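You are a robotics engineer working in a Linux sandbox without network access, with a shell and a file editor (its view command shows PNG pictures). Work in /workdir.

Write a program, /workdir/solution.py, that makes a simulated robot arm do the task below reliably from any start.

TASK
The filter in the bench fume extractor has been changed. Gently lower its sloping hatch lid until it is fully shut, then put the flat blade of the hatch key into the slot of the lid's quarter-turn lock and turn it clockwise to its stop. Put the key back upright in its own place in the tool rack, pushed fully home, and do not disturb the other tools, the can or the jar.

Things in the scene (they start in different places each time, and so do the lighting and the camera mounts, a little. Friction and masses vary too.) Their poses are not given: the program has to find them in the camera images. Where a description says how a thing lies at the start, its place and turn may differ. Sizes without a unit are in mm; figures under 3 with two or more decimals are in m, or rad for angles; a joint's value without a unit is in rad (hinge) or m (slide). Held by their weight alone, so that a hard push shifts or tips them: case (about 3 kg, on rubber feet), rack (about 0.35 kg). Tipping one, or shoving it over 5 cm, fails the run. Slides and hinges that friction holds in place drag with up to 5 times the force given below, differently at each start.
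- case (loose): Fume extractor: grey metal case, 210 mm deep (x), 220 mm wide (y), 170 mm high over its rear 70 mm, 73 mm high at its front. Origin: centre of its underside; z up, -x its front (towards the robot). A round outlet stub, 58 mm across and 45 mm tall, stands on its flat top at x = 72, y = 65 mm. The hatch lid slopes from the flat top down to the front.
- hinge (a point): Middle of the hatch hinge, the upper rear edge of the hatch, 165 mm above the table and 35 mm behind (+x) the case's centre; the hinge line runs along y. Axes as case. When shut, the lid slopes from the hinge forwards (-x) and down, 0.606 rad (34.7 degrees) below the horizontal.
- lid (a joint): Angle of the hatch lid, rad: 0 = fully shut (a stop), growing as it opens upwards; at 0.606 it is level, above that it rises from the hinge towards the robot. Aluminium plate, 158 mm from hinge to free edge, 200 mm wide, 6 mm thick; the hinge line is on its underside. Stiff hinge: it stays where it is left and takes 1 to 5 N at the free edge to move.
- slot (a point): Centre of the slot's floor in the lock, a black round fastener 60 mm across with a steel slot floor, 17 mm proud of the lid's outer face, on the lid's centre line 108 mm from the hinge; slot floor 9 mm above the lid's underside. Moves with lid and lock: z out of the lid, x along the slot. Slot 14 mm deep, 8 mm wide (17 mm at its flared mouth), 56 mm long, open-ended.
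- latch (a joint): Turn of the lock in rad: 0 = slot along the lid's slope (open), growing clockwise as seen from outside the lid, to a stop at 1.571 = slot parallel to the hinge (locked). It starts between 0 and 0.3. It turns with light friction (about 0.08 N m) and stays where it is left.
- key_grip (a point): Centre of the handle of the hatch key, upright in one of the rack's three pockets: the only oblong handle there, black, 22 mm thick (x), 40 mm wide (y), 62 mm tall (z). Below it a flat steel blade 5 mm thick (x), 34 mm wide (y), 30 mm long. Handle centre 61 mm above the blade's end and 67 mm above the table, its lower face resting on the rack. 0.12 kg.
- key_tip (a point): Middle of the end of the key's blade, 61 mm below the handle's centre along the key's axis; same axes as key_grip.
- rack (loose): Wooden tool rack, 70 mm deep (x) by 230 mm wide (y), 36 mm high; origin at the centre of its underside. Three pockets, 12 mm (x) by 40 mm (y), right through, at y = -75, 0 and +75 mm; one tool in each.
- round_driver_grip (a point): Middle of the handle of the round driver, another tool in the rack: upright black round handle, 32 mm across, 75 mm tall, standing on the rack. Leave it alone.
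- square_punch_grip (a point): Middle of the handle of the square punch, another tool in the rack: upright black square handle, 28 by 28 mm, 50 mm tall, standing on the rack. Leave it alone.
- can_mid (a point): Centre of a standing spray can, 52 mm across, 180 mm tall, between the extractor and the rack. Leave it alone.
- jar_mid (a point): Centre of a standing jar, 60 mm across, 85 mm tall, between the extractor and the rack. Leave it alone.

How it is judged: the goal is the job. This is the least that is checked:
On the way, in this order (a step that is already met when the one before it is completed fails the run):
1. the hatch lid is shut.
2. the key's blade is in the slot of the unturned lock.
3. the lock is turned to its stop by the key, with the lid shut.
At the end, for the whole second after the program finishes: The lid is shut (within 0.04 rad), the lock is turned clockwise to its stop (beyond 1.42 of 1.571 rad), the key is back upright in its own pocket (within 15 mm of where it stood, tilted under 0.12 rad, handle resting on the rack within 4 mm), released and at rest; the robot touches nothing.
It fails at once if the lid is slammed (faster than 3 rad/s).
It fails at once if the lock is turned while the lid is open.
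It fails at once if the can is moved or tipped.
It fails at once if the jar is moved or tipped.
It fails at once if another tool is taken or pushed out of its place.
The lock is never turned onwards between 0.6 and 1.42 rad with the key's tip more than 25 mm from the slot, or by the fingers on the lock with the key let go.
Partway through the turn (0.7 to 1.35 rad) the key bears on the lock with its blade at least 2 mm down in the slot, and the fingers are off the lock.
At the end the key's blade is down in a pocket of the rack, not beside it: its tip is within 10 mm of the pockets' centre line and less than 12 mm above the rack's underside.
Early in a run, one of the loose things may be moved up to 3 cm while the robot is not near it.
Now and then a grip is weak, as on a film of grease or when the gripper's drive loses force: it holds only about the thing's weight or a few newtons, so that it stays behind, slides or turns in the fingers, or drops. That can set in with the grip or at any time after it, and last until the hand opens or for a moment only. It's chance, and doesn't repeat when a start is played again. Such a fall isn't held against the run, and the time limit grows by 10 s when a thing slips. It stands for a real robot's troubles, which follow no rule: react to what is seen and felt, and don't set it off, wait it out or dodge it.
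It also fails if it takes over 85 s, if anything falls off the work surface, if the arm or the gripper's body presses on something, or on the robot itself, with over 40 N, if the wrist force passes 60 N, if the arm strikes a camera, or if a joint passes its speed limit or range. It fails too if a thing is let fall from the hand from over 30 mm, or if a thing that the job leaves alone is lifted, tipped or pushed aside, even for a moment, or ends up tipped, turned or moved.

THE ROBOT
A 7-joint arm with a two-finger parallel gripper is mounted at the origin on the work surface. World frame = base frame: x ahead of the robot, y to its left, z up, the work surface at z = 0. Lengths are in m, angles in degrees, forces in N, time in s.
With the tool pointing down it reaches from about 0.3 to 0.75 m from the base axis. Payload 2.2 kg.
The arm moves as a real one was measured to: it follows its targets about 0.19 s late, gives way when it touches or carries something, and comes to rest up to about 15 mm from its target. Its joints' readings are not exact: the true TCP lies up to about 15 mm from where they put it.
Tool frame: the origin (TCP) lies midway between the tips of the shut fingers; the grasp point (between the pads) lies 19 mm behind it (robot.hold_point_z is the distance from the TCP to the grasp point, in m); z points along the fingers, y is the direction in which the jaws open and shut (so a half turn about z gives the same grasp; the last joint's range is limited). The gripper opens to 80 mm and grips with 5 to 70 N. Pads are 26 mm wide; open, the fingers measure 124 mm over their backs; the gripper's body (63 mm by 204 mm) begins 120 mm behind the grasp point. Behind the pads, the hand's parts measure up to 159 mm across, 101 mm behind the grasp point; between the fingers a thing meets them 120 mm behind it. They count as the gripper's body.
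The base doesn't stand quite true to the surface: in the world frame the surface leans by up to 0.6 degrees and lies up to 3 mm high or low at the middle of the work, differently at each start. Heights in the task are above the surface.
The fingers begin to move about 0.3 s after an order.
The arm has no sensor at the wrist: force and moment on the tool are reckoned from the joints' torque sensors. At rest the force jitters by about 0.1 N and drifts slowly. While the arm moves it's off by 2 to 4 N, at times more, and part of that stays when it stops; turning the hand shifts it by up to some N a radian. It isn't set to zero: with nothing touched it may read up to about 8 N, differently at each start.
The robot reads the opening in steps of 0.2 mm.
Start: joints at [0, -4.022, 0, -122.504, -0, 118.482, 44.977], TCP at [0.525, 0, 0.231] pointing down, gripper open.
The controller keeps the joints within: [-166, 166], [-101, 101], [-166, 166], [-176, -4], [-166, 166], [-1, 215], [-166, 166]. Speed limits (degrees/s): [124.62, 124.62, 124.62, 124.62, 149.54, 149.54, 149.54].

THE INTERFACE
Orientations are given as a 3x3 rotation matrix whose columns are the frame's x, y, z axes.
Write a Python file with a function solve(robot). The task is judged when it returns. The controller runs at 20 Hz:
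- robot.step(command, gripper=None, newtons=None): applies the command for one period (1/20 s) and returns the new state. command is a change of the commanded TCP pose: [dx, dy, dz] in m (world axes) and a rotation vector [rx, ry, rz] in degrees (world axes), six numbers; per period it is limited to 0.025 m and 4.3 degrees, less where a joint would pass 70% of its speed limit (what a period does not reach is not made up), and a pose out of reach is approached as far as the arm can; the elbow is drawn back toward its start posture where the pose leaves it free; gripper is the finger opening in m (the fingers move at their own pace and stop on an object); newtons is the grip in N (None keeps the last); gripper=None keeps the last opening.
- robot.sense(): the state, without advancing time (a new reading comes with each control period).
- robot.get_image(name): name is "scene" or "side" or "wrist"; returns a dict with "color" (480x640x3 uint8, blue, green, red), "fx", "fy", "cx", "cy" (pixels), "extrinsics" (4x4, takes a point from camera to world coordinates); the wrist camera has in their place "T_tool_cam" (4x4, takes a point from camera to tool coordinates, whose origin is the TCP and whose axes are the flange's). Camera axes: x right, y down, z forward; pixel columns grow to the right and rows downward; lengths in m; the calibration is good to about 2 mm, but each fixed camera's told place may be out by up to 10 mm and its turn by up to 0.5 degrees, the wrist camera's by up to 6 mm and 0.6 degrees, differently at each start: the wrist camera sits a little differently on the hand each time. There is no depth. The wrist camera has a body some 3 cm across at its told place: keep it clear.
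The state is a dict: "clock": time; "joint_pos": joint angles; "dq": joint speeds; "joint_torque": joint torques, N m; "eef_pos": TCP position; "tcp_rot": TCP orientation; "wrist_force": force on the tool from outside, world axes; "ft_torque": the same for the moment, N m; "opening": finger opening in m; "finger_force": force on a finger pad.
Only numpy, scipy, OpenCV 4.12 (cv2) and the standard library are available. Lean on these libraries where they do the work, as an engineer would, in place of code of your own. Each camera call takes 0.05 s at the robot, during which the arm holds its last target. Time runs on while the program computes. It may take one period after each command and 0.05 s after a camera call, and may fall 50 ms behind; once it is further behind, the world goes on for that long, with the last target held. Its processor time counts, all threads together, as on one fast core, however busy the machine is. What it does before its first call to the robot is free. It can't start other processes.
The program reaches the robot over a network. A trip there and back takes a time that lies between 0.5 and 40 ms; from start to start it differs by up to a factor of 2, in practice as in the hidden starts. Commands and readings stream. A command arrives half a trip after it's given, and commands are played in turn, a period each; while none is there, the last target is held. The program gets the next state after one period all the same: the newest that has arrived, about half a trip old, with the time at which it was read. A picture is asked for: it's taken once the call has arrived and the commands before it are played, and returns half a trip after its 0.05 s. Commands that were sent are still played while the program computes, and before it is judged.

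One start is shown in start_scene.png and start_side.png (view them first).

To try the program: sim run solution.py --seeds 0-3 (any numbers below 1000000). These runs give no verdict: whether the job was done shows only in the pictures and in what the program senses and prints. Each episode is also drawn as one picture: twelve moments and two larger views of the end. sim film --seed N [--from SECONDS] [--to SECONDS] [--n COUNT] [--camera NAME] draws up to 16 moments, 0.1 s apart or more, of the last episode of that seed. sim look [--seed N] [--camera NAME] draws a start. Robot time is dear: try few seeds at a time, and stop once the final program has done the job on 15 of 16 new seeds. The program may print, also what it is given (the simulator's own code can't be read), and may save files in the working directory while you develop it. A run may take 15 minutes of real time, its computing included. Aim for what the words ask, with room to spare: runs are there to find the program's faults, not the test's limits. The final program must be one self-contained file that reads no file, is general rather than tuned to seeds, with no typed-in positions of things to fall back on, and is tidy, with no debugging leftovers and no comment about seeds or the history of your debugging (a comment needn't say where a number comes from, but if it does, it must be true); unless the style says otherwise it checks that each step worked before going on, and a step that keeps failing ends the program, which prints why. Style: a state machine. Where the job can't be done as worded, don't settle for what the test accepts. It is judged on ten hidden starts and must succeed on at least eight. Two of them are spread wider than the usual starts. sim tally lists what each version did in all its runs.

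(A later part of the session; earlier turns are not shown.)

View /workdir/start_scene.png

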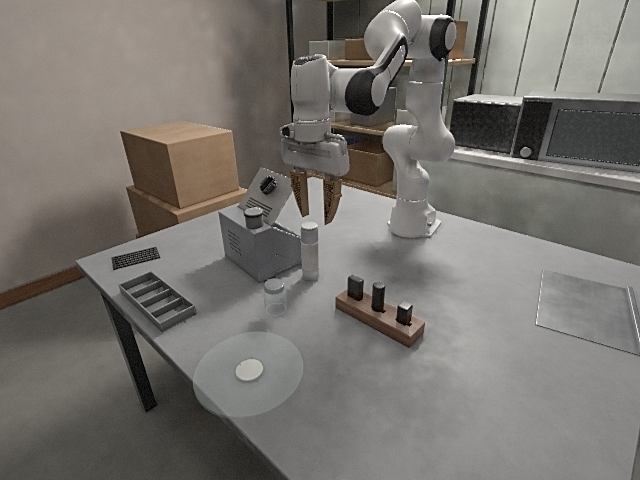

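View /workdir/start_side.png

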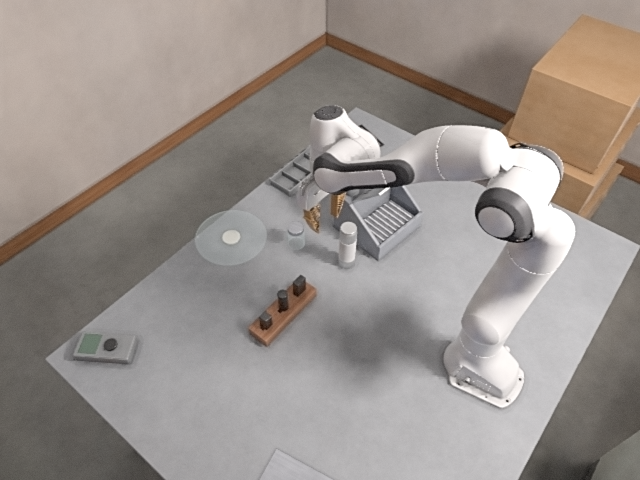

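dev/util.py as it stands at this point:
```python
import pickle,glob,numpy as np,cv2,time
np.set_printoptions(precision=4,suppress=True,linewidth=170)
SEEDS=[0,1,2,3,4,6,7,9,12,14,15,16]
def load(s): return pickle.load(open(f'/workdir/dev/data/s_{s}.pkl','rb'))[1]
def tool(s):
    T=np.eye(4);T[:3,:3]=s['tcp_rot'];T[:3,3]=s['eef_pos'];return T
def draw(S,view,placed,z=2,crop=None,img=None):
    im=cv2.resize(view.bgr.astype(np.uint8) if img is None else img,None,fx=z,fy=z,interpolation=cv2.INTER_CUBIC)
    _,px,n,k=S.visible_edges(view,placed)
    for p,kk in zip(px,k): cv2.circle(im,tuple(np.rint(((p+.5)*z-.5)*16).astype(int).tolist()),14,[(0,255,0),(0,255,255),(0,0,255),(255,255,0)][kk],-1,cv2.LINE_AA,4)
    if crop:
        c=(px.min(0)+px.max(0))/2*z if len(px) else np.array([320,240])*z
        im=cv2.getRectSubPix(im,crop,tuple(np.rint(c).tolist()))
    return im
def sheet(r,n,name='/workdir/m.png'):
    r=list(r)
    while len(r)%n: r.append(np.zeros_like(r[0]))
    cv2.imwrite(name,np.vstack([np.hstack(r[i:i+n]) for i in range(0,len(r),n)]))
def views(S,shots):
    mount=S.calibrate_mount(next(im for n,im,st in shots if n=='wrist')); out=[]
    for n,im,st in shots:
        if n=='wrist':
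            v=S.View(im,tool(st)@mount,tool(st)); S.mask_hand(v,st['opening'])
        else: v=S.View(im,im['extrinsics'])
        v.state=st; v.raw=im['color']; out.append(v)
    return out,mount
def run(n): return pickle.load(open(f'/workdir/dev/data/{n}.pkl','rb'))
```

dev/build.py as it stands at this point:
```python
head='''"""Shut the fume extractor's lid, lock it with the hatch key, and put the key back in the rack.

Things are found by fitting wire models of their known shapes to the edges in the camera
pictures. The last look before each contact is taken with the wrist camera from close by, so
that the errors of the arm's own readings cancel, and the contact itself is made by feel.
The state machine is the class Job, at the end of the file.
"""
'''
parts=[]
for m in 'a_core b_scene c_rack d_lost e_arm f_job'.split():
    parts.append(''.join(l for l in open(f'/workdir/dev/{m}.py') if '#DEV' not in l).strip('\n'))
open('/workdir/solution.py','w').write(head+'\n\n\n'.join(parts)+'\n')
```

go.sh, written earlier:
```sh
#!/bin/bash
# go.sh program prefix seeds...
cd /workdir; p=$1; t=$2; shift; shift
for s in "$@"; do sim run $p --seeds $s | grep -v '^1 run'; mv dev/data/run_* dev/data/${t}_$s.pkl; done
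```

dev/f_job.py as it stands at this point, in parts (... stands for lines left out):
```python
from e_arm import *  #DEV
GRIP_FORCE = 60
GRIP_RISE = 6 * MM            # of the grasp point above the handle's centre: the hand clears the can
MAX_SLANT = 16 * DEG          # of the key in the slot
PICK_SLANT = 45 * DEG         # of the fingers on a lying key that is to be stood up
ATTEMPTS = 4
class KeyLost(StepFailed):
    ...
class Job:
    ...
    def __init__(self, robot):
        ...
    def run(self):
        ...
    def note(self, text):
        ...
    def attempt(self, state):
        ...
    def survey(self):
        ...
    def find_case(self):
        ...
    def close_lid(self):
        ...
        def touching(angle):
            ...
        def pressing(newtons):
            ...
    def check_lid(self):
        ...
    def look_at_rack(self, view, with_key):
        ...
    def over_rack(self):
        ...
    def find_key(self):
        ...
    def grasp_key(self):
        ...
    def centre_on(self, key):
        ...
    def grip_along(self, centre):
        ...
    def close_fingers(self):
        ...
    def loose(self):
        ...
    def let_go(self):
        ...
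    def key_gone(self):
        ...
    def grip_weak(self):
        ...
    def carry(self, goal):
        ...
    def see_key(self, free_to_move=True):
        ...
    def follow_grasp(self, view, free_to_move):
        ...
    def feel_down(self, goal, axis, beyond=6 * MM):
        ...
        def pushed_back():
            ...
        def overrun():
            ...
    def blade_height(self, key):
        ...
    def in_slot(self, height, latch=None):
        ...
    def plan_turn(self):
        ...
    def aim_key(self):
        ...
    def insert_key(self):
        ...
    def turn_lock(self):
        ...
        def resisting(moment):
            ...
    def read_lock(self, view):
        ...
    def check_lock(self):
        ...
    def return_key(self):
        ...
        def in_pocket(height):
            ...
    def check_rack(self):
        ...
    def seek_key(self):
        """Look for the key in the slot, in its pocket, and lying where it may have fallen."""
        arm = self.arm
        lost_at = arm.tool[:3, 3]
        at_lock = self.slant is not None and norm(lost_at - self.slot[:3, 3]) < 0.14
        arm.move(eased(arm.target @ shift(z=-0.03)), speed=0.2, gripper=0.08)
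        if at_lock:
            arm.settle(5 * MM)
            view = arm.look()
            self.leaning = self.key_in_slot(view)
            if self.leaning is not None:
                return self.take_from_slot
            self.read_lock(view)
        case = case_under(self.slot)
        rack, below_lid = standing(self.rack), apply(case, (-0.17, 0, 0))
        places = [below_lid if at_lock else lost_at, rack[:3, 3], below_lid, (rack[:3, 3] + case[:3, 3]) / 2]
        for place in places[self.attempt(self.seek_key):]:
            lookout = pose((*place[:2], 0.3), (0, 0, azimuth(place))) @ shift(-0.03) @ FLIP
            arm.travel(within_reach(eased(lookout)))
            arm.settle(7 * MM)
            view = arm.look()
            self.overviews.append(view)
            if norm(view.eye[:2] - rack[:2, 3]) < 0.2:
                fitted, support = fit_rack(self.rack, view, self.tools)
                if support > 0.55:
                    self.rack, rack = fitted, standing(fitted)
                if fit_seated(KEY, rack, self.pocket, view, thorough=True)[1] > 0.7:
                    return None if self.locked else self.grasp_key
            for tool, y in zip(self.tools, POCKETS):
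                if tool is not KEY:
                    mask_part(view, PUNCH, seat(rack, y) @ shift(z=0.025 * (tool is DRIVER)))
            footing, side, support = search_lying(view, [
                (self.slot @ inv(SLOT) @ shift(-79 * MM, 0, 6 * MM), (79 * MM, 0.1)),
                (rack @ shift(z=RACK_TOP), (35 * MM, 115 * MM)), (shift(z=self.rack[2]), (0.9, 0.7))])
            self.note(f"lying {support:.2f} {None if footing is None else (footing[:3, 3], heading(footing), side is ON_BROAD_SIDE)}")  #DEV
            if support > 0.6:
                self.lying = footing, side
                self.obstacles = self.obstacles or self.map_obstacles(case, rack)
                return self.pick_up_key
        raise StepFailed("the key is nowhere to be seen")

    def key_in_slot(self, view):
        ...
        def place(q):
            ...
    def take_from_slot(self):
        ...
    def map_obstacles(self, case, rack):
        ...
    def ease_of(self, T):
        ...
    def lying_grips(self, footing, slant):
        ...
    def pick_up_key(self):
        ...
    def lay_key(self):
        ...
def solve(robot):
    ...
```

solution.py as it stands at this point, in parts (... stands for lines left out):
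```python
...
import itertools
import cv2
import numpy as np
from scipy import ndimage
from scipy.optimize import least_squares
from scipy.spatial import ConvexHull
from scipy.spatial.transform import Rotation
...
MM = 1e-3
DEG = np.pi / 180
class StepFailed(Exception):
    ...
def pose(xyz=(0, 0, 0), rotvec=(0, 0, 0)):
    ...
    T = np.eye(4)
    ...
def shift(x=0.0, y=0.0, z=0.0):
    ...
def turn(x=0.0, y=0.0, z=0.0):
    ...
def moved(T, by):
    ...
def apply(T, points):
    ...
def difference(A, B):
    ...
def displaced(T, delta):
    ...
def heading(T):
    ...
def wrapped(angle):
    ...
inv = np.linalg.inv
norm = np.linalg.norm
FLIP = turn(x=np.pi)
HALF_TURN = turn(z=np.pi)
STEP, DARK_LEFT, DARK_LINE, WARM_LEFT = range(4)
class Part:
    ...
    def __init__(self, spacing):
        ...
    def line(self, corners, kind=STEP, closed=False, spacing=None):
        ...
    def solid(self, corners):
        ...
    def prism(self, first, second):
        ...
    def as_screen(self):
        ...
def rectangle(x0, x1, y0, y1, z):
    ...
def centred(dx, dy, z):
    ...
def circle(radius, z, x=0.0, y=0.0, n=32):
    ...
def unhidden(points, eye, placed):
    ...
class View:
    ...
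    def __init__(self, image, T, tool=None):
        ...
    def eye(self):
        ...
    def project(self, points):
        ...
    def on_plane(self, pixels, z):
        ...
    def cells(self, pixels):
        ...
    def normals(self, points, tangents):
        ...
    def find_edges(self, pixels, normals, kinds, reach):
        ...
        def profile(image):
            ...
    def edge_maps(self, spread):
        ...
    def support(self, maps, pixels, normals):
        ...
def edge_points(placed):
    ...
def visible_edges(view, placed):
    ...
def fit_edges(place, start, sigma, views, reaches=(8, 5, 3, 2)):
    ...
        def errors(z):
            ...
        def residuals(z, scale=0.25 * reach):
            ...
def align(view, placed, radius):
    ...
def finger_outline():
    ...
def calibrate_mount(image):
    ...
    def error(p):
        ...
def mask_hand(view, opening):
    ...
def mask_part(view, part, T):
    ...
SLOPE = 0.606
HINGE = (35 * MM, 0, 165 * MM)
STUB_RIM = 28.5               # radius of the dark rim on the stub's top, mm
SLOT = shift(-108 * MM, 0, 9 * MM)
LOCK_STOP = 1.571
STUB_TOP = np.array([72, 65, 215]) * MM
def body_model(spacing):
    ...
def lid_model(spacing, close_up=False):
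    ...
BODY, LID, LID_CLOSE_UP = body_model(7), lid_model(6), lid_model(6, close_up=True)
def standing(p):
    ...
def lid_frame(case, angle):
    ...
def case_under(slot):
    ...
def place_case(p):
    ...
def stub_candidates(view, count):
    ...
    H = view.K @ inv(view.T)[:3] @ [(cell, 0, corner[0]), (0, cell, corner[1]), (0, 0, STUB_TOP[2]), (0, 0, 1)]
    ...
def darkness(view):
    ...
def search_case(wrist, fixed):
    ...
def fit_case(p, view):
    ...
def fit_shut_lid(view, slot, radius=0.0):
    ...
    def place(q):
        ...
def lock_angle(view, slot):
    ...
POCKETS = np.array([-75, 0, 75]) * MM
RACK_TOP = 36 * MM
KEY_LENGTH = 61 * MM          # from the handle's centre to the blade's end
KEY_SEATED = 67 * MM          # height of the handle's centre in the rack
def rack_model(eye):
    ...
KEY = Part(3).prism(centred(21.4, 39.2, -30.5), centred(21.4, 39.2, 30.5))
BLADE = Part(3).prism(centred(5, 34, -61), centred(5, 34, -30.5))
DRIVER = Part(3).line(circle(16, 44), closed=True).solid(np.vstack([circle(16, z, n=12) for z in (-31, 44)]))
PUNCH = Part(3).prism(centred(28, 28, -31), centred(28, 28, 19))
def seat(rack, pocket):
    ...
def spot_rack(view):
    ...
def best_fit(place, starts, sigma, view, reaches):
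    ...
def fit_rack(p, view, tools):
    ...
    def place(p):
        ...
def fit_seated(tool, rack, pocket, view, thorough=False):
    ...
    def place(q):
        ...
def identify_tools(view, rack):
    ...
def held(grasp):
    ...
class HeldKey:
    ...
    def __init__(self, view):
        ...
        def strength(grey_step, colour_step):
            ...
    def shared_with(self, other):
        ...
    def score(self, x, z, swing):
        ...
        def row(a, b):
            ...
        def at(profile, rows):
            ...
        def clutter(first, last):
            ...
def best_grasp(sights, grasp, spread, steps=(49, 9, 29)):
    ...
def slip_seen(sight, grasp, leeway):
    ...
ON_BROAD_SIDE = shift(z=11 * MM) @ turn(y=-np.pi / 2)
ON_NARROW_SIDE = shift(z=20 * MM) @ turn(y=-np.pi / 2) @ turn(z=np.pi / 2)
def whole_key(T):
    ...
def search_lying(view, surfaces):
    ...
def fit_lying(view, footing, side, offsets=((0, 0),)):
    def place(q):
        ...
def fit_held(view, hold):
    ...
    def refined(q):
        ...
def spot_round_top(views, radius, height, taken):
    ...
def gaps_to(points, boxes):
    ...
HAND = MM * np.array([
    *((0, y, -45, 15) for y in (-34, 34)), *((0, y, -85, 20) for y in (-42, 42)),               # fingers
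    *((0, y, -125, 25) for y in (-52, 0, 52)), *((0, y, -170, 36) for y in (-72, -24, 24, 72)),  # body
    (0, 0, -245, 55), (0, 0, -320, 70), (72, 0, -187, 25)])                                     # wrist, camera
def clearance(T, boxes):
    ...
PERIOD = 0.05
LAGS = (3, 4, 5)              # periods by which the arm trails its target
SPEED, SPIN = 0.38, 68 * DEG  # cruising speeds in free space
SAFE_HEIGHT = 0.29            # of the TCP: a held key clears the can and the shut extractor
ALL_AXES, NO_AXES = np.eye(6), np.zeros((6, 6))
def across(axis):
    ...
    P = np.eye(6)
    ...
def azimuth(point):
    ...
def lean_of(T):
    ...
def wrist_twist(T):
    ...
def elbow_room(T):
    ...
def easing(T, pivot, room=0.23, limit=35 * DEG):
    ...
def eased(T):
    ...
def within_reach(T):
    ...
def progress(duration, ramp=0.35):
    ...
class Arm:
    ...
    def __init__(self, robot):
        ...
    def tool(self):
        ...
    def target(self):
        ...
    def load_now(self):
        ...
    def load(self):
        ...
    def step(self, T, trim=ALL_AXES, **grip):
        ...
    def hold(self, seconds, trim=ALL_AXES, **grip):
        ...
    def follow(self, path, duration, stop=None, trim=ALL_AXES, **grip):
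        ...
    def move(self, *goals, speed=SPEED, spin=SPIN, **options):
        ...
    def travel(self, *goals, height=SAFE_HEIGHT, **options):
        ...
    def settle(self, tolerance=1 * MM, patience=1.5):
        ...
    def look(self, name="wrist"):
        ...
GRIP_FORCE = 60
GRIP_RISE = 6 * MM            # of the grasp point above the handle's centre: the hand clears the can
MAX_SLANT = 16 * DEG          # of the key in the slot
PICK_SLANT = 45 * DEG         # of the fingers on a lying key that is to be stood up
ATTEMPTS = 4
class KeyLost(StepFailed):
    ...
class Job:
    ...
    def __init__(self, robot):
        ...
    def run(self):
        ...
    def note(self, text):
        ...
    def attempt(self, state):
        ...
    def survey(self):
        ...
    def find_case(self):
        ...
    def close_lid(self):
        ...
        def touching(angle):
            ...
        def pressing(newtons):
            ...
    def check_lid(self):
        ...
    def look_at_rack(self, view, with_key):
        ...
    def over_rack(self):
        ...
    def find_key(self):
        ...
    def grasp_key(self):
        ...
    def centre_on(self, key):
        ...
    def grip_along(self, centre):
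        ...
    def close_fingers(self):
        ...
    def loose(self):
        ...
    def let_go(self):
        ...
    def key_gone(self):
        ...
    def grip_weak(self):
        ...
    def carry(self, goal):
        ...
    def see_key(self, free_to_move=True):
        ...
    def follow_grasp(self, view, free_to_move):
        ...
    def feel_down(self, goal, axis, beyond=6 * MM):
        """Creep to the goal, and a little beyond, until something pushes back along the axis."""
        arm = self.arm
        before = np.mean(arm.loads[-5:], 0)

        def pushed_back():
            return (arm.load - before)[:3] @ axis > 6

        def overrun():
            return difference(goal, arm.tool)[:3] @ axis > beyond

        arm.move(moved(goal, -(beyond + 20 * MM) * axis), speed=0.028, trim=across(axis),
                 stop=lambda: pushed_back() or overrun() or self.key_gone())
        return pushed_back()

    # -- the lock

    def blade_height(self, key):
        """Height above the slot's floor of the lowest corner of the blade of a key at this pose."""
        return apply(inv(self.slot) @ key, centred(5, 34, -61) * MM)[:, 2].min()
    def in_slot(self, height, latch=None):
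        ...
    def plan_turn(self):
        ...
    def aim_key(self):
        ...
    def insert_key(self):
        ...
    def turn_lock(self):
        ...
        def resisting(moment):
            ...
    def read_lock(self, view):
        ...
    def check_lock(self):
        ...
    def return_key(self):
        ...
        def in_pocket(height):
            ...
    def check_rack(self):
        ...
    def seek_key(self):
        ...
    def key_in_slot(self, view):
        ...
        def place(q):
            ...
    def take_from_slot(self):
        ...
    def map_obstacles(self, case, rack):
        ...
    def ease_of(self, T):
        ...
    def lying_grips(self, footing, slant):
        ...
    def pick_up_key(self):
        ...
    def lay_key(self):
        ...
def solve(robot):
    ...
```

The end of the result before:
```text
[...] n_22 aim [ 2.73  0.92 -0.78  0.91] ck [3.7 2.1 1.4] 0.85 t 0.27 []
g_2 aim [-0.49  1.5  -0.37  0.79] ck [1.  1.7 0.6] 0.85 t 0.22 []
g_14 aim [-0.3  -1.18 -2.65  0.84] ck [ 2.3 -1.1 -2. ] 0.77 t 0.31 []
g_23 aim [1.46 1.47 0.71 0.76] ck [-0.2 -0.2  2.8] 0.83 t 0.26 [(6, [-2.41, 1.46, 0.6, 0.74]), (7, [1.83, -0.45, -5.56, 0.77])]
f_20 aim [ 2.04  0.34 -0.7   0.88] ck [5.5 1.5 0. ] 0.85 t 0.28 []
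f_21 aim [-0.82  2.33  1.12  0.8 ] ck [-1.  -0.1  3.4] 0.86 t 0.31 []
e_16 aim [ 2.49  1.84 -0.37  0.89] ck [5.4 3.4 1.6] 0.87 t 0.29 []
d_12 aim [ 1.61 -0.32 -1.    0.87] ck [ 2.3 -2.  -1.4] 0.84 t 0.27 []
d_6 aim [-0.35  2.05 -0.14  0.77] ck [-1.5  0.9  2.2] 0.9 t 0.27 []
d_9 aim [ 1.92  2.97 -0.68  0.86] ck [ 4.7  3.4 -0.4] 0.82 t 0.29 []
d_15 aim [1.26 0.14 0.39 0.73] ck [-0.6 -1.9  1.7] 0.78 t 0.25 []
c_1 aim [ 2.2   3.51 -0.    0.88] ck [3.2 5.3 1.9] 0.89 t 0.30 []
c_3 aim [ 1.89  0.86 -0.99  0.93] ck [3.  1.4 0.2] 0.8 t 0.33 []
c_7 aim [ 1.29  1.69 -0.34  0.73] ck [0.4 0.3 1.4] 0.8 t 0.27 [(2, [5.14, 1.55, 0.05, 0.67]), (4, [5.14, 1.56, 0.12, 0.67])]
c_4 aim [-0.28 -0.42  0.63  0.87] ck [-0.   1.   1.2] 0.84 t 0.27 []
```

```bash
cd /workdir/dev; python3 - <<'E'
s=open('f_job.py').read()
s=s.replace("        if at_lock:\n            arm.settle","        if at_lock and not self.attempt(self.seek_key):\n            arm.settle")
open('f_job.py','w').write(s)
s=open('x3.py').read()
s=s.replace("        note(t)\n","        note(t)\n        if t=='insert_key' and not j.failures: j.slot=j.slot@shift(y=0.009)\n")
open('x6.py','w').write(s)
E
./go.sh dev/x6.py g 101 | sed -n '1,2p;17,60p' | cut -c1-150
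```

```text
seed 101: ran (65.67 s, 3.24 s of it while the program computed)
  peaks (forces smoothed over 0.04 s; joint_speed as a share of its limit): {'wrist_N': 24.47, 'joint_speed': 0.67}
     23.5 s  aim_key
     23.5 s  slant 0 room 0.232
     27.6 s  held [ -1.4331 -13.1847  -1.2857] 2.56 [ -1.6 -12.2  -1. ] 2.50 0.01992 60
     29.2 s  held [ -1.4331 -13.1847  -1.2857] 3.02 [ -0.4 -14.7  -1.3] 2.95 0.01992 60
     29.2 s  slot [-0.8591  3.1978  0.4685] 0.93
     29.2 s  q [  14.9987  -30.1642   37.7722 -169.91     10.3707  175.4583 -104.4666]
     29.2 s  insert_key
     30.6 s  insert 0.0130 [ 0.0005 -0.0012  0.017 ]
     31.5 s  insert_key failed: the blade did not enter the slot
     31.5 s  check_lock
     32.5 s  held [ -1.4331 -13.1847  -1.2857] 3.90 [ -1.4 -13.2  -1.3] 3.90 0.01992 60
     32.5 s  latch 0.185
     32.5 s  aim_key
     32.5 s  slant 0 room 0.228
     34.2 s  held [ -1.4331 -13.1847  -1.2857] 3.07 [ -1.4 -13.2  -1.3] 3.02 0.01992 60
     36.7 s  held [ -1.4331 -13.1847  -1.2857] 3.16 [ -0.4 -14.7  -1.3] 3.10 0.01992 60
     36.7 s  slot [-0.9258  2.5281  0.6237] 0.97
     36.7 s  q [  14.8506  -29.9665   37.4478 -169.2527    9.3011  174.3767 -103.7741]
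     36.7 s  insert_key
     38.2 s  insert 0.0097 [-0.0004 -0.0012  0.0138]
     39.2 s  insert_key failed: the blade did not enter the slot
     39.2 s  check_lock
     40.9 s  held [ -1.4331 -13.1847  -1.2857] 3.71 [ -1.4 -13.2  -1.3] 3.71 0.01992 60
     40.9 s  latch 0.185
     40.9 s  aim_key
     40.9 s  slant 0 room 0.228
     42.5 s  held [ -1.4331 -13.1847  -1.2857] 3.08 [ -1.4 -13.2  -1.3] 3.05 0.01992 60
     45.0 s  held [ -1.4331 -13.1847  -1.2857] 3.07 [ -1.4 -13.2  -1.3] 3.07 0.01992 60
     45.0 s  slot [-0.9338  2.5074  0.5966] 0.95
     45.0 s  q [  15.524   -29.7388   36.1095 -169.3623    6.6737  174.5258 -101.9256]
     45.0 s  insert_key
     46.9 s  insert -0.0002 [ 0.0005 -0.0006  0.0038]
     47.2 s  turn_lock
     50.8 s  turned 1.754 [   3.789   -23.7121   55.0352 -166.4755   39.0689  181.9394  -36.4768]
     52.1 s  check_lock
     54.1 s  held [ -1.4331 -13.1847  -1.2857] 3.90 [ -0.9 -14.7  -2. ] 3.90 0.01992 60
     54.1 s  latch 1.565
     54.1 s  return_key
     58.2 s  held [ -1.4331 -13.1847  -1.2857] 3.16 [ -1.4 -13.2  -1.3] 3.11 0.01992 60
     58.2 s  rack [ 0.5059 -0.2464  0.004  -0.002  -0.0001 -0.0714] 0.88
     59.4 s  held [ -1.4331 -13.1847  -1.2857] 3.00 [ -1.4 -13.2  -1.3] 2.95 0.01992 60
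     59.4 s  rack [ 0.506  -0.2464  0.0041 -0.0032  0.     -0.069 ] 0.86
     62.0 s  seat [ 0.0004 -0.0002  0.0008 -0.001  -0.0007 -0.0002]
     63.5 s  check_rack
```

```bash
cd /workdir/dev; python3 - <<'E'
from f_job import *
from util import *
log,shots,ex=run('g_101')
for a,b in ((30.2,31.2),(37.3,38.9),(46.0,47.1)):
  L=[(T,s) for t,T,s in log if a<s['clock']<b]
  f0=L[0][1]['wrist_force']; R=L[0][0][:3,:3]
  for T,s in L: print(round(s['clock'],2),((s['eef_pos']-L[0][0][:3,3])@R/MM).round(1),((T[:3,3]-L[0][0][:3,3])@R/MM).round(1),((s['wrist_force']-f0)@R).round(1),(difference(tool(s),T)[3:]@R/DEG).round(1))
  print()
E
```

```text
30.24 [ 0.1 -1.4 -6.9] [0. 0. 0.] [0. 0. 0.] [ 0.2 -0.1  0. ]
30.29 [ 0.2 -1.5 -5.8] [-0.   0.   1.4] [-0.1 -0.4 -0.1] [ 0.3 -0.  -0. ]
30.34 [ 0.2 -1.4 -4.6] [-0.1  0.   2.7] [ 0.1  1.4 -0.6] [ 0.3  0.  -0. ]
30.39 [ 0.1 -1.4 -3.3] [-0.1  0.   4.1] [-0.3 -0.3  0.6] [ 0.3  0.  -0. ]
30.44 [ 0.  -1.3 -1.9] [-0.1 -0.   5.5] [ 0.2 -1.4  0.7] [ 0.3  0.  -0. ]
30.49 [-0.  -1.2 -0.5] [-0.2 -0.   6.9] [-0.5  0.6 -0.9] [ 0.3  0.  -0. ]
30.54 [-0.2 -1.1  0.9] [-0.2 -0.   8.2] [  1.4  -0.8 -10.1] [ 0.2  0.  -0. ]
30.59 [-0.7 -0.9  1.4] [-0.2  0.   9.6] [  3.4  -3.2 -21.5] [ 0.2 -0.1 -0.1]
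30.64 [-0.9 -0.5  1.4] [-0.2 -0.  11. ] [  2.4  -3.6 -20.7] [ 0.2 -0.2 -0.1]
30.69 [-1.4  0.1  1.4] [-0.2  0.  10.8] [  3.6  -4.1 -20.7] [ 0.2 -0.4 -0.1]
30.74 [-1.6  0.5  1.5] [-0.2  0.   9.9] [  3.8  -4.9 -23. ] [ 0.2 -0.5 -0.2]
30.79 [-1.8  0.7  1.5] [-0.2 -0.   7.9] [  2.7  -4.5 -22.9] [ 0.2 -0.6 -0.2]
30.84 [-1.9  0.7  1.4] [-0.1  0.   4.8] [  2.9  -3.8 -20.8] [ 0.2 -0.6 -0.2]
30.89 [-1.9  0.8  1.4] [-0.   0.   1.1] [  3.3  -3.7 -20.2] [ 0.2 -0.6 -0.2]
30.94 [-2.1  0.9  1.3] [ 0.1 -0.  -2.9] [  2.5  -3.2 -15.5] [ 0.2 -0.6 -0.1]
30.99 [-2.5  1.1  0.9] [ 0.2 -0.  -6.9] [ 1.4 -0.9 -4.6] [ 0.1 -0.6 -0.1]
31.04 [-3.2  1.1  0.4] [  0.2  -0.  -10.8] [ 1.4 -2.9  0.8] [-0.  -0.6  0.1]
31.09 [-4.   1.  -0.3] [  0.3   0.  -14.8] [-0.8 -2.   0.9] [-0.2 -0.6  0.4]
31.14 [-4.4  1.5 -1.2] [  0.4   0.  -18.7] [-1.2 -1.6  0.8] [-0.4 -0.5  0.7]
31.19 [-3.8  2.3 -2.1] [  0.5   0.  -22.7] [-1.2 -1.8  1.4] [-0.6 -0.3  0.8]

37.31 [ 0.5 -1.1 -5.4] [0. 0. 0.] [0. 0. 0.] [ 0.2 -0.2  0. ]
37.36 [ 0.3 -1.1 -5.4] [-0.   0.   1.3] [-0.3 -0.4  0.5] [ 0.2 -0.3 -0. ]
37.41 [-0.  -1.1 -5.4] [-0.1  0.   2.7] [-0.5  1.  -0.2] [ 0.2 -0.4 -0.1]
37.46 [-0.5 -1.3 -5.3] [-0.1 -0.   4. ] [0.5 0.8 0. ] [ 0.2 -0.5 -0.1]
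37.51 [-1.  -1.5 -4.9] [-0.1 -0.   5.4] [0.7 0.  0.9] [ 0.2 -0.5 -0.1]
37.56 [-1.2 -1.9 -4.2] [-0.2 -0.   6.8] [ 0.6 -0.  -0.9] [ 0.2 -0.6 -0.1]
37.61 [-1.3 -2.3 -3.2] [-0.2 -0.   8.2] [ 0.9 -1.  -1. ] [ 0.2 -0.6 -0.2]
37.66 [-1.1 -2.7 -2.1] [-0.2 -0.   9.5] [ 2.1 -2.8 -1. ] [ 0.2 -0.6 -0.2]
37.71 [-0.7 -3.2 -0.7] [-0.2  0.  10.9] [ 0.4 -0.3  0.4] [ 0.2 -0.6 -0.2]
37.76 [-0.2 -3.7  0.7] [-0.3  0.  12.3] [ 0.7 -1.  -1.3] [ 0.3 -0.5 -0.2]
37.81 [ 0.4 -4.1  2.1] [-0.3  0.  13.6] [ 1.  -2.3 -1.2] [ 0.3 -0.5 -0.3]
37.86 [ 1.1 -4.5  3.6] [-0.3  0.  15. ] [-0.2 -1.8 -1.4] [ 0.3 -0.4 -0.3]
37.91 [ 1.7 -4.8  5. ] [-0.4 -0.  16.4] [-0.5 -0.6  0.3] [ 0.3 -0.4 -0.3]
37.96 [ 2.1 -4.8  6.4] [-0.4 -0.  17.8] [ 1.  -1.2 -2.4] [ 0.3 -0.3 -0.4]
38.01 [ 1.8 -3.8  7.4] [-0.4 -0.  19.1] [ 1.9 -0.8 -2.5] [ 0.2 -0.4 -0.5]
38.06 [ 1.6 -2.8  8.5] [-0.5 -0.  20.5] [ 1.  -0.6 -1.6] [ 0.1 -0.3 -0.6]
38.11 [ 1.1 -1.8  9.6] [-0.5  0.  21.9] [ 1.8  0.3 -7.6] [ 0.1 -0.3 -0.6]
38.16 [ 0.3 -1.3 10.1] [-0.5 -0.  23.2] [  5.9  -2.5 -18.5] [ 0.1 -0.4 -0.7]
38.21 [-0.3 -0.6 10.3] [-0.6  0.  24.6] [ 1.  -1.2 -1.1] [ 0.1 -0.5 -0.7]
38.26 [-0.4 -0.3 11.3] [-0.5  0.  24.4] [ 1.5 -2.1 -0.3] [ 0.1 -0.4 -0.7]
38.31 [-0.4 -0.4 12.8] [-0.5  0.  23.5] [ 2.7 -1.1  0.4] [ 0.2 -0.4 -0.7]
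38.36 [-0.4 -0.4 14.5] [-0.5 -0.  21.5] [ 1.8  0.5 -0.8] [ 0.2 -0.3 -0.6]
38.41 [-0.4 -0.4 16. ] [-0.4  0.  18.4] [ 1.2  0.5 -0.7] [ 0.1 -0.1 -0.4]
38.46 [-0.2 -0.4 17.1] [-0.3  0.  14.7] [ 0.8 -1.2 -0.2] [ 0.1  0.1 -0.3]
38.51 [-0.1 -0.1 17.7] [-0.2  0.  10.7] [ 1.4 -0.1 -0.3] [ 0.1  0.2 -0.2]
38.56 [-0.6 -0.3 17.7] [-0.2 -0.   6.7] [ 1.4 -0.  -1.4] [ 0.   0.2 -0. ]
38.61 [-1.2 -0.1 17.2] [-0.1  0.   2.7] [ 1.1 -0.8 -0.3] [-0.1  0.2  0.1]
38.66 [-2.   0.8 16.3] [ 0.   0.  -1.3] [ 0.5 -0.7 -0.5] [-0.3  0.2  0.3]
38.71 [-2.8  2.1 14.9] [ 0.1 -0.  -5.3] [ 0.1 -4.3  0.4] [-0.6  0.1  0.4]
38.76 [-2.7  1.8 13.4] [ 0.2 -0.  -9.2] [ 1.1 -3.4  0.3] [-0.6  0.3  0.6]
38.81 [-2.7  1.8 11.2] [  0.3   0.  -13.2] [ 1.7 -2.6 -0.3] [-0.6  0.5  0.7]
38.86 [-2.9  2.1  8.4] [  0.4   0.  -17.2] [ 1.7 -1.3  1.1] [-0.6  0.6  0.7]

46.05 [ -0.1  -3.7 -11.1] [0. 0. 0.] [0. 0. 0.] [ 0.4 -0.6 -0.6]
46.1 [ 0.3 -4.2 -9.8] [-0.   0.   1.4] [-0.3  0.3 -0. ] [ 0.4 -0.6 -0.6]
46.15 [ 0.7 -4.6 -8.4] [-0.1  0.   2.7] [ 0.4 -1.1 -0.2] [ 0.4 -0.5 -0.6]
46.2 [ 1.1 -4.9 -7. ] [-0.1  0.   4.1] [ 0.2  0.3 -0.9] [ 0.4 -0.5 -0.6]
46.25 [ 1.5 -5.  -5.6] [-0.1  0.   5.5] [ 0.4 -1.   1. ] [ 0.4 -0.4 -0.6]
46.3 [ 1.7 -4.9 -4.2] [-0.2  0.   6.9] [ 0.8 -0.9  1.6] [ 0.4 -0.4 -0.6]
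46.35 [ 1.7 -4.5 -2.9] [-0.2  0.   8.2] [ 0.3 -0.4  1.4] [ 0.4 -0.3 -0.5]
46.4 [ 1.6 -3.9 -1.6] [-0.2  0.   9.6] [ 0.3 -1.9  0.1] [ 0.3 -0.2 -0.4]
46.45 [ 1.4 -3.2 -0.2] [-0.2  0.  11. ] [ 1.1 -0.7 -0.5] [ 0.3 -0.2 -0.4]
46.5 [ 1.1 -2.6  1.1] [-0.3 -0.  12.3] [ 0.1 -1.5 -0.5] [ 0.2 -0.1 -0.3]
46.55 [ 0.8 -1.9  2.4] [-0.3  0.  13.7] [-1.4 -0.9 -0.4] [ 0.2 -0.1 -0.3]
46.6 [ 0.4 -1.2  3.8] [-0.3 -0.  15.1] [-0.3  0.4 -0.7] [ 0.1 -0.1 -0.2]
46.65 [ 0.1 -0.7  5.2] [-0.4  0.  16.5] [-0.1 -0.7  0.1] [ 0.1 -0.1 -0.1]
46.7 [-0.  -0.6  6.7] [-0.4 -0.  17.8] [-0.8 -1.7  0.3] [ 0.1  0.  -0.1]
46.75 [-0.2 -0.6  8.1] [-0.4  0.  19.2] [ 0.4 -1.8 -0.6] [ 0.1  0.  -0. ]
46.8 [-0.4 -0.6  9.6] [-0.5 -0.  20.6] [-0.8 -1.6 -0.6] [0.1 0.  0. ]
46.85 [-0.8 -0.4 10.5] [-0.5  0.  21.9] [  5.4  -2.5 -25.4] [ 0.1 -0.   0. ]
46.9 [-1.  -0.2 10.6] [-0.5 -0.  23.3] [  4.7  -2.9 -24.2] [ 0.2 -0.2  0. ]
46.95 [-1.  -0.1 10.7] [-0.5 -0.  23.1] [  5.4  -2.5 -24.4] [ 0.3 -0.3  0. ]
47.0 [-1.1  0.  10.8] [-0.5 -0.  22. ] [  6.1  -3.4 -23.5] [ 0.3 -0.4 -0. ]
47.05 [-1.2  0.1 10.9] [-0.4 -0.  19.6] [  4.6  -3.8 -21.6] [ 0.4 -0.5 -0. ]
```

```bash
cd /workdir/dev; python3 - <<'E'
from f_job import *
from util import *
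import itertools
for name in 'g_101 n_101 n_22 g_2 g_14 g_23 f_20 f_21 e_16 e_20 e_21 e_23 d_12 d_6 d_9 d_15 c_1 c_3 c_7'.split():
  log,shots,ex=run(name)
  for t,G in itertools.groupby(log,key=lambda l:l[0]):
    if t!='insert_key': continue
    L=[(T,s) for _,T,s in G]; T0=L[0][0]; R=T0[:3,:3]
    P=np.array([(s['eef_pos']-T0[:3,3])@R/MM for T,s in L]); Q=np.array([(T[:3,3]-T0[:3,3])@R/MM for T,s in L])
    n=P[:,2].argmax()+1
    print(name.ljust(6),np.interp(np.arange(2,26,2),np.maximum.accumulate(P[:n,2]),(P-Q)[:n,1],right=np.nan).round(1))
E
```

```text
g_101  [-1.1 -1.4 -1.5 -1.4 -1.3 -1.2  nan  nan  nan  nan  nan  nan]
g_101  [-1.8 -2.6 -3.3 -3.9 -4.5 -4.8 -3.7 -1.9 -0.3 -0.4 -0.4 -0.2]
g_101  [-2.6 -3.4 -4.1 -4.7 -5.  -4.8 -4.1 -3.1 -2.1 -1.1 -0.7 -0.6]
n_101  [-0.9 -1.7 -2.  -2.1 -2.1 -1.9 -1.6 -1.1 -0.3  0.   0.1  0.1]
n_22   [ 0.  -0.5  0.1  0.5  0.3 -0.2 -0.7 -1.2 -1.3 -1.3 -1.3 -1.2]
g_2    [ 2.5  2.   1.  -0.  -0.8 -1.3 -1.7 -2.1 -2.2 -2.3 -2.3 -2.3]
g_14   [-0.1 -0.8 -0.4 -0.3 -0.3 -0.4 -0.5 -0.6 -0.7 -0.7 -0.5 -0.4]
g_14   [-1.2 -1.3 -1.  -0.7 -0.4 -0.1  0.1  0.3  0.4  0.4  0.3  0.2]
g_23   [ 1.7  1.5  1.3  0.9  0.3 -0.3 -0.9 -1.5 -2.1 -2.4 -2.4 -2.3]
f_20   [ 1.5  0.5  0.4  0.1 -0.2 -0.6 -1.  -0.9 -1.  -1.1 -1.1 -1.2]
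f_21   [ 1.6  0.3 -0.7 -1.7 -2.9 -3.8 -3.9 -1.1 -1.1 -1.4 -1.7 -1.7]
e_16   [-0.4 -0.7 -0.8 -1.1 -1.3 -1.5 -1.5 -1.3 -1.  -0.7 -0.4  1.3]
e_20   [ 1.9  1.   0.5  0.1 -0.2 -0.6 -1.  -1.1 -1.2 -1.3 -1.4  0.3]
e_21   [ 2.   0.9 -0.1 -1.1 -1.8 -2.4 -2.9 -2.8 -2.9 -2.8 -2.8 -2.6]
e_23   [ 2.7  1.4  0.  -0.5 -0.9 -1.5 -2.1 -2.4 -2.5 -2.5 -2.5 -2.2]
e_23   [ 3.1  2.5  1.7  1.   0.2 -0.6 -1.5 -2.3 -3.1 -3.5 -3.5 -3.3]
d_12   [ 0.3  0.7  0.6  0.4  0.2 -0.1 -0.3 -0.4 -0.6 -0.6 -0.7 -0.8]
d_6    [ 0.4 -0.3 -1.1 -1.4 -1.5 -1.4 -1.1 -0.6 -0.1 -0.  -0.1 -0.2]
d_9    [ 2.1  0.4 -0.  -0.4 -0.7 -1.  -1.2 -1.3 -1.1 -0.8 -0.5 -0.2]
d_15   [ 0.8  0.6  0.7  0.6  0.5  0.3  0.2  0.  -0.1 -0.1 -0.2 -0.3]
c_1    [-0.  -0.2 -0.  -0.1 -0.2  0.   0.5  1.2  1.6  1.3  0.2 -1. ]
c_3    [-0.3 -1.6 -2.4 -2.4 -2.4 -2.5 -1.2  0.2  0.2  0.2  0.2  0.2]
c_7    [-0.2 -0.6 -0.2  0.1  0.2  0.3  0.4  0.5  0.6  0.6  0.5  0.5]
```

```bash
cd /workdir/dev; python3 - <<'E'
s=open('f_job.py').read()
a='''        arm.move(moved(goal, -(beyond + 20 * MM) * axis), speed=0.028, trim=across(axis),
                 stop=lambda: pushed_back() or overrun() or self.key_gone())
        return pushed_back()
'''
assert a in s
s=s.replace(a,'''        for _ in range(ATTEMPTS):
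            arm.move(moved(goal, -(beyond + 20 * MM) * axis), speed=0.023, trim=across(axis),
                     stop=lambda: pushed_back() or overrun() or self.key_gone())
            if not pushed_back():
                break
            arm.hold(0.25, across(axis))  # after a mere graze, as on the slot's flared mouth, go on
            if pushed_back():
                return True
        return False
''').replace("until something pushes back along the axis","until something keeps pushing back along the axis")
open('f_job.py','w').write(s)
s=open('x6.py').read().replace('y=0.009','y=-0.0025'); open('x6.py','w').write(s)
E
./go.sh dev/x6.py g 101 | grep -E "ran|peaks|insert|slot|seat|done|fail|latch"| cut -c1-150; python3 build.py; cd ..; awk 'length>115{print NR": "length}' solution.py; grep -n "\.last" solution.py
```

```text
seed 101: ran (58.76 s, 2.34 s of it while the program computed)
  peaks (forces smoothed over 0.04 s; joint_speed as a share of its limit): {'wrist_N': 20.42, 'joint_speed': 0.67}
     13.1 s  lid -0.016 latch 0.185 contact [-0.0288 -0.0759 -0.0024]
     29.0 s  slot [-0.7577  3.0531  0.4955] 0.82
     29.0 s  insert_key
     30.6 s  insert 0.0103 [0.0005 0.0004 0.0145]
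     31.5 s  insert_key failed: the blade did not enter the slot
     33.3 s  latch 0.185
     37.4 s  slot [-0.9041  2.4727  0.6372] 0.95
     37.4 s  insert_key
     40.0 s  insert -0.0002 [0.0035 0.0018 0.0041]
     46.5 s  latch 1.565
     55.0 s  seat [ 0.0012 -0.0006  0.0012 -0.0002 -0.0007 -0.0009]
     57.3 s  seated 0.91
     57.3 s  done: lid shut, lock turned, key back in its pocket
```

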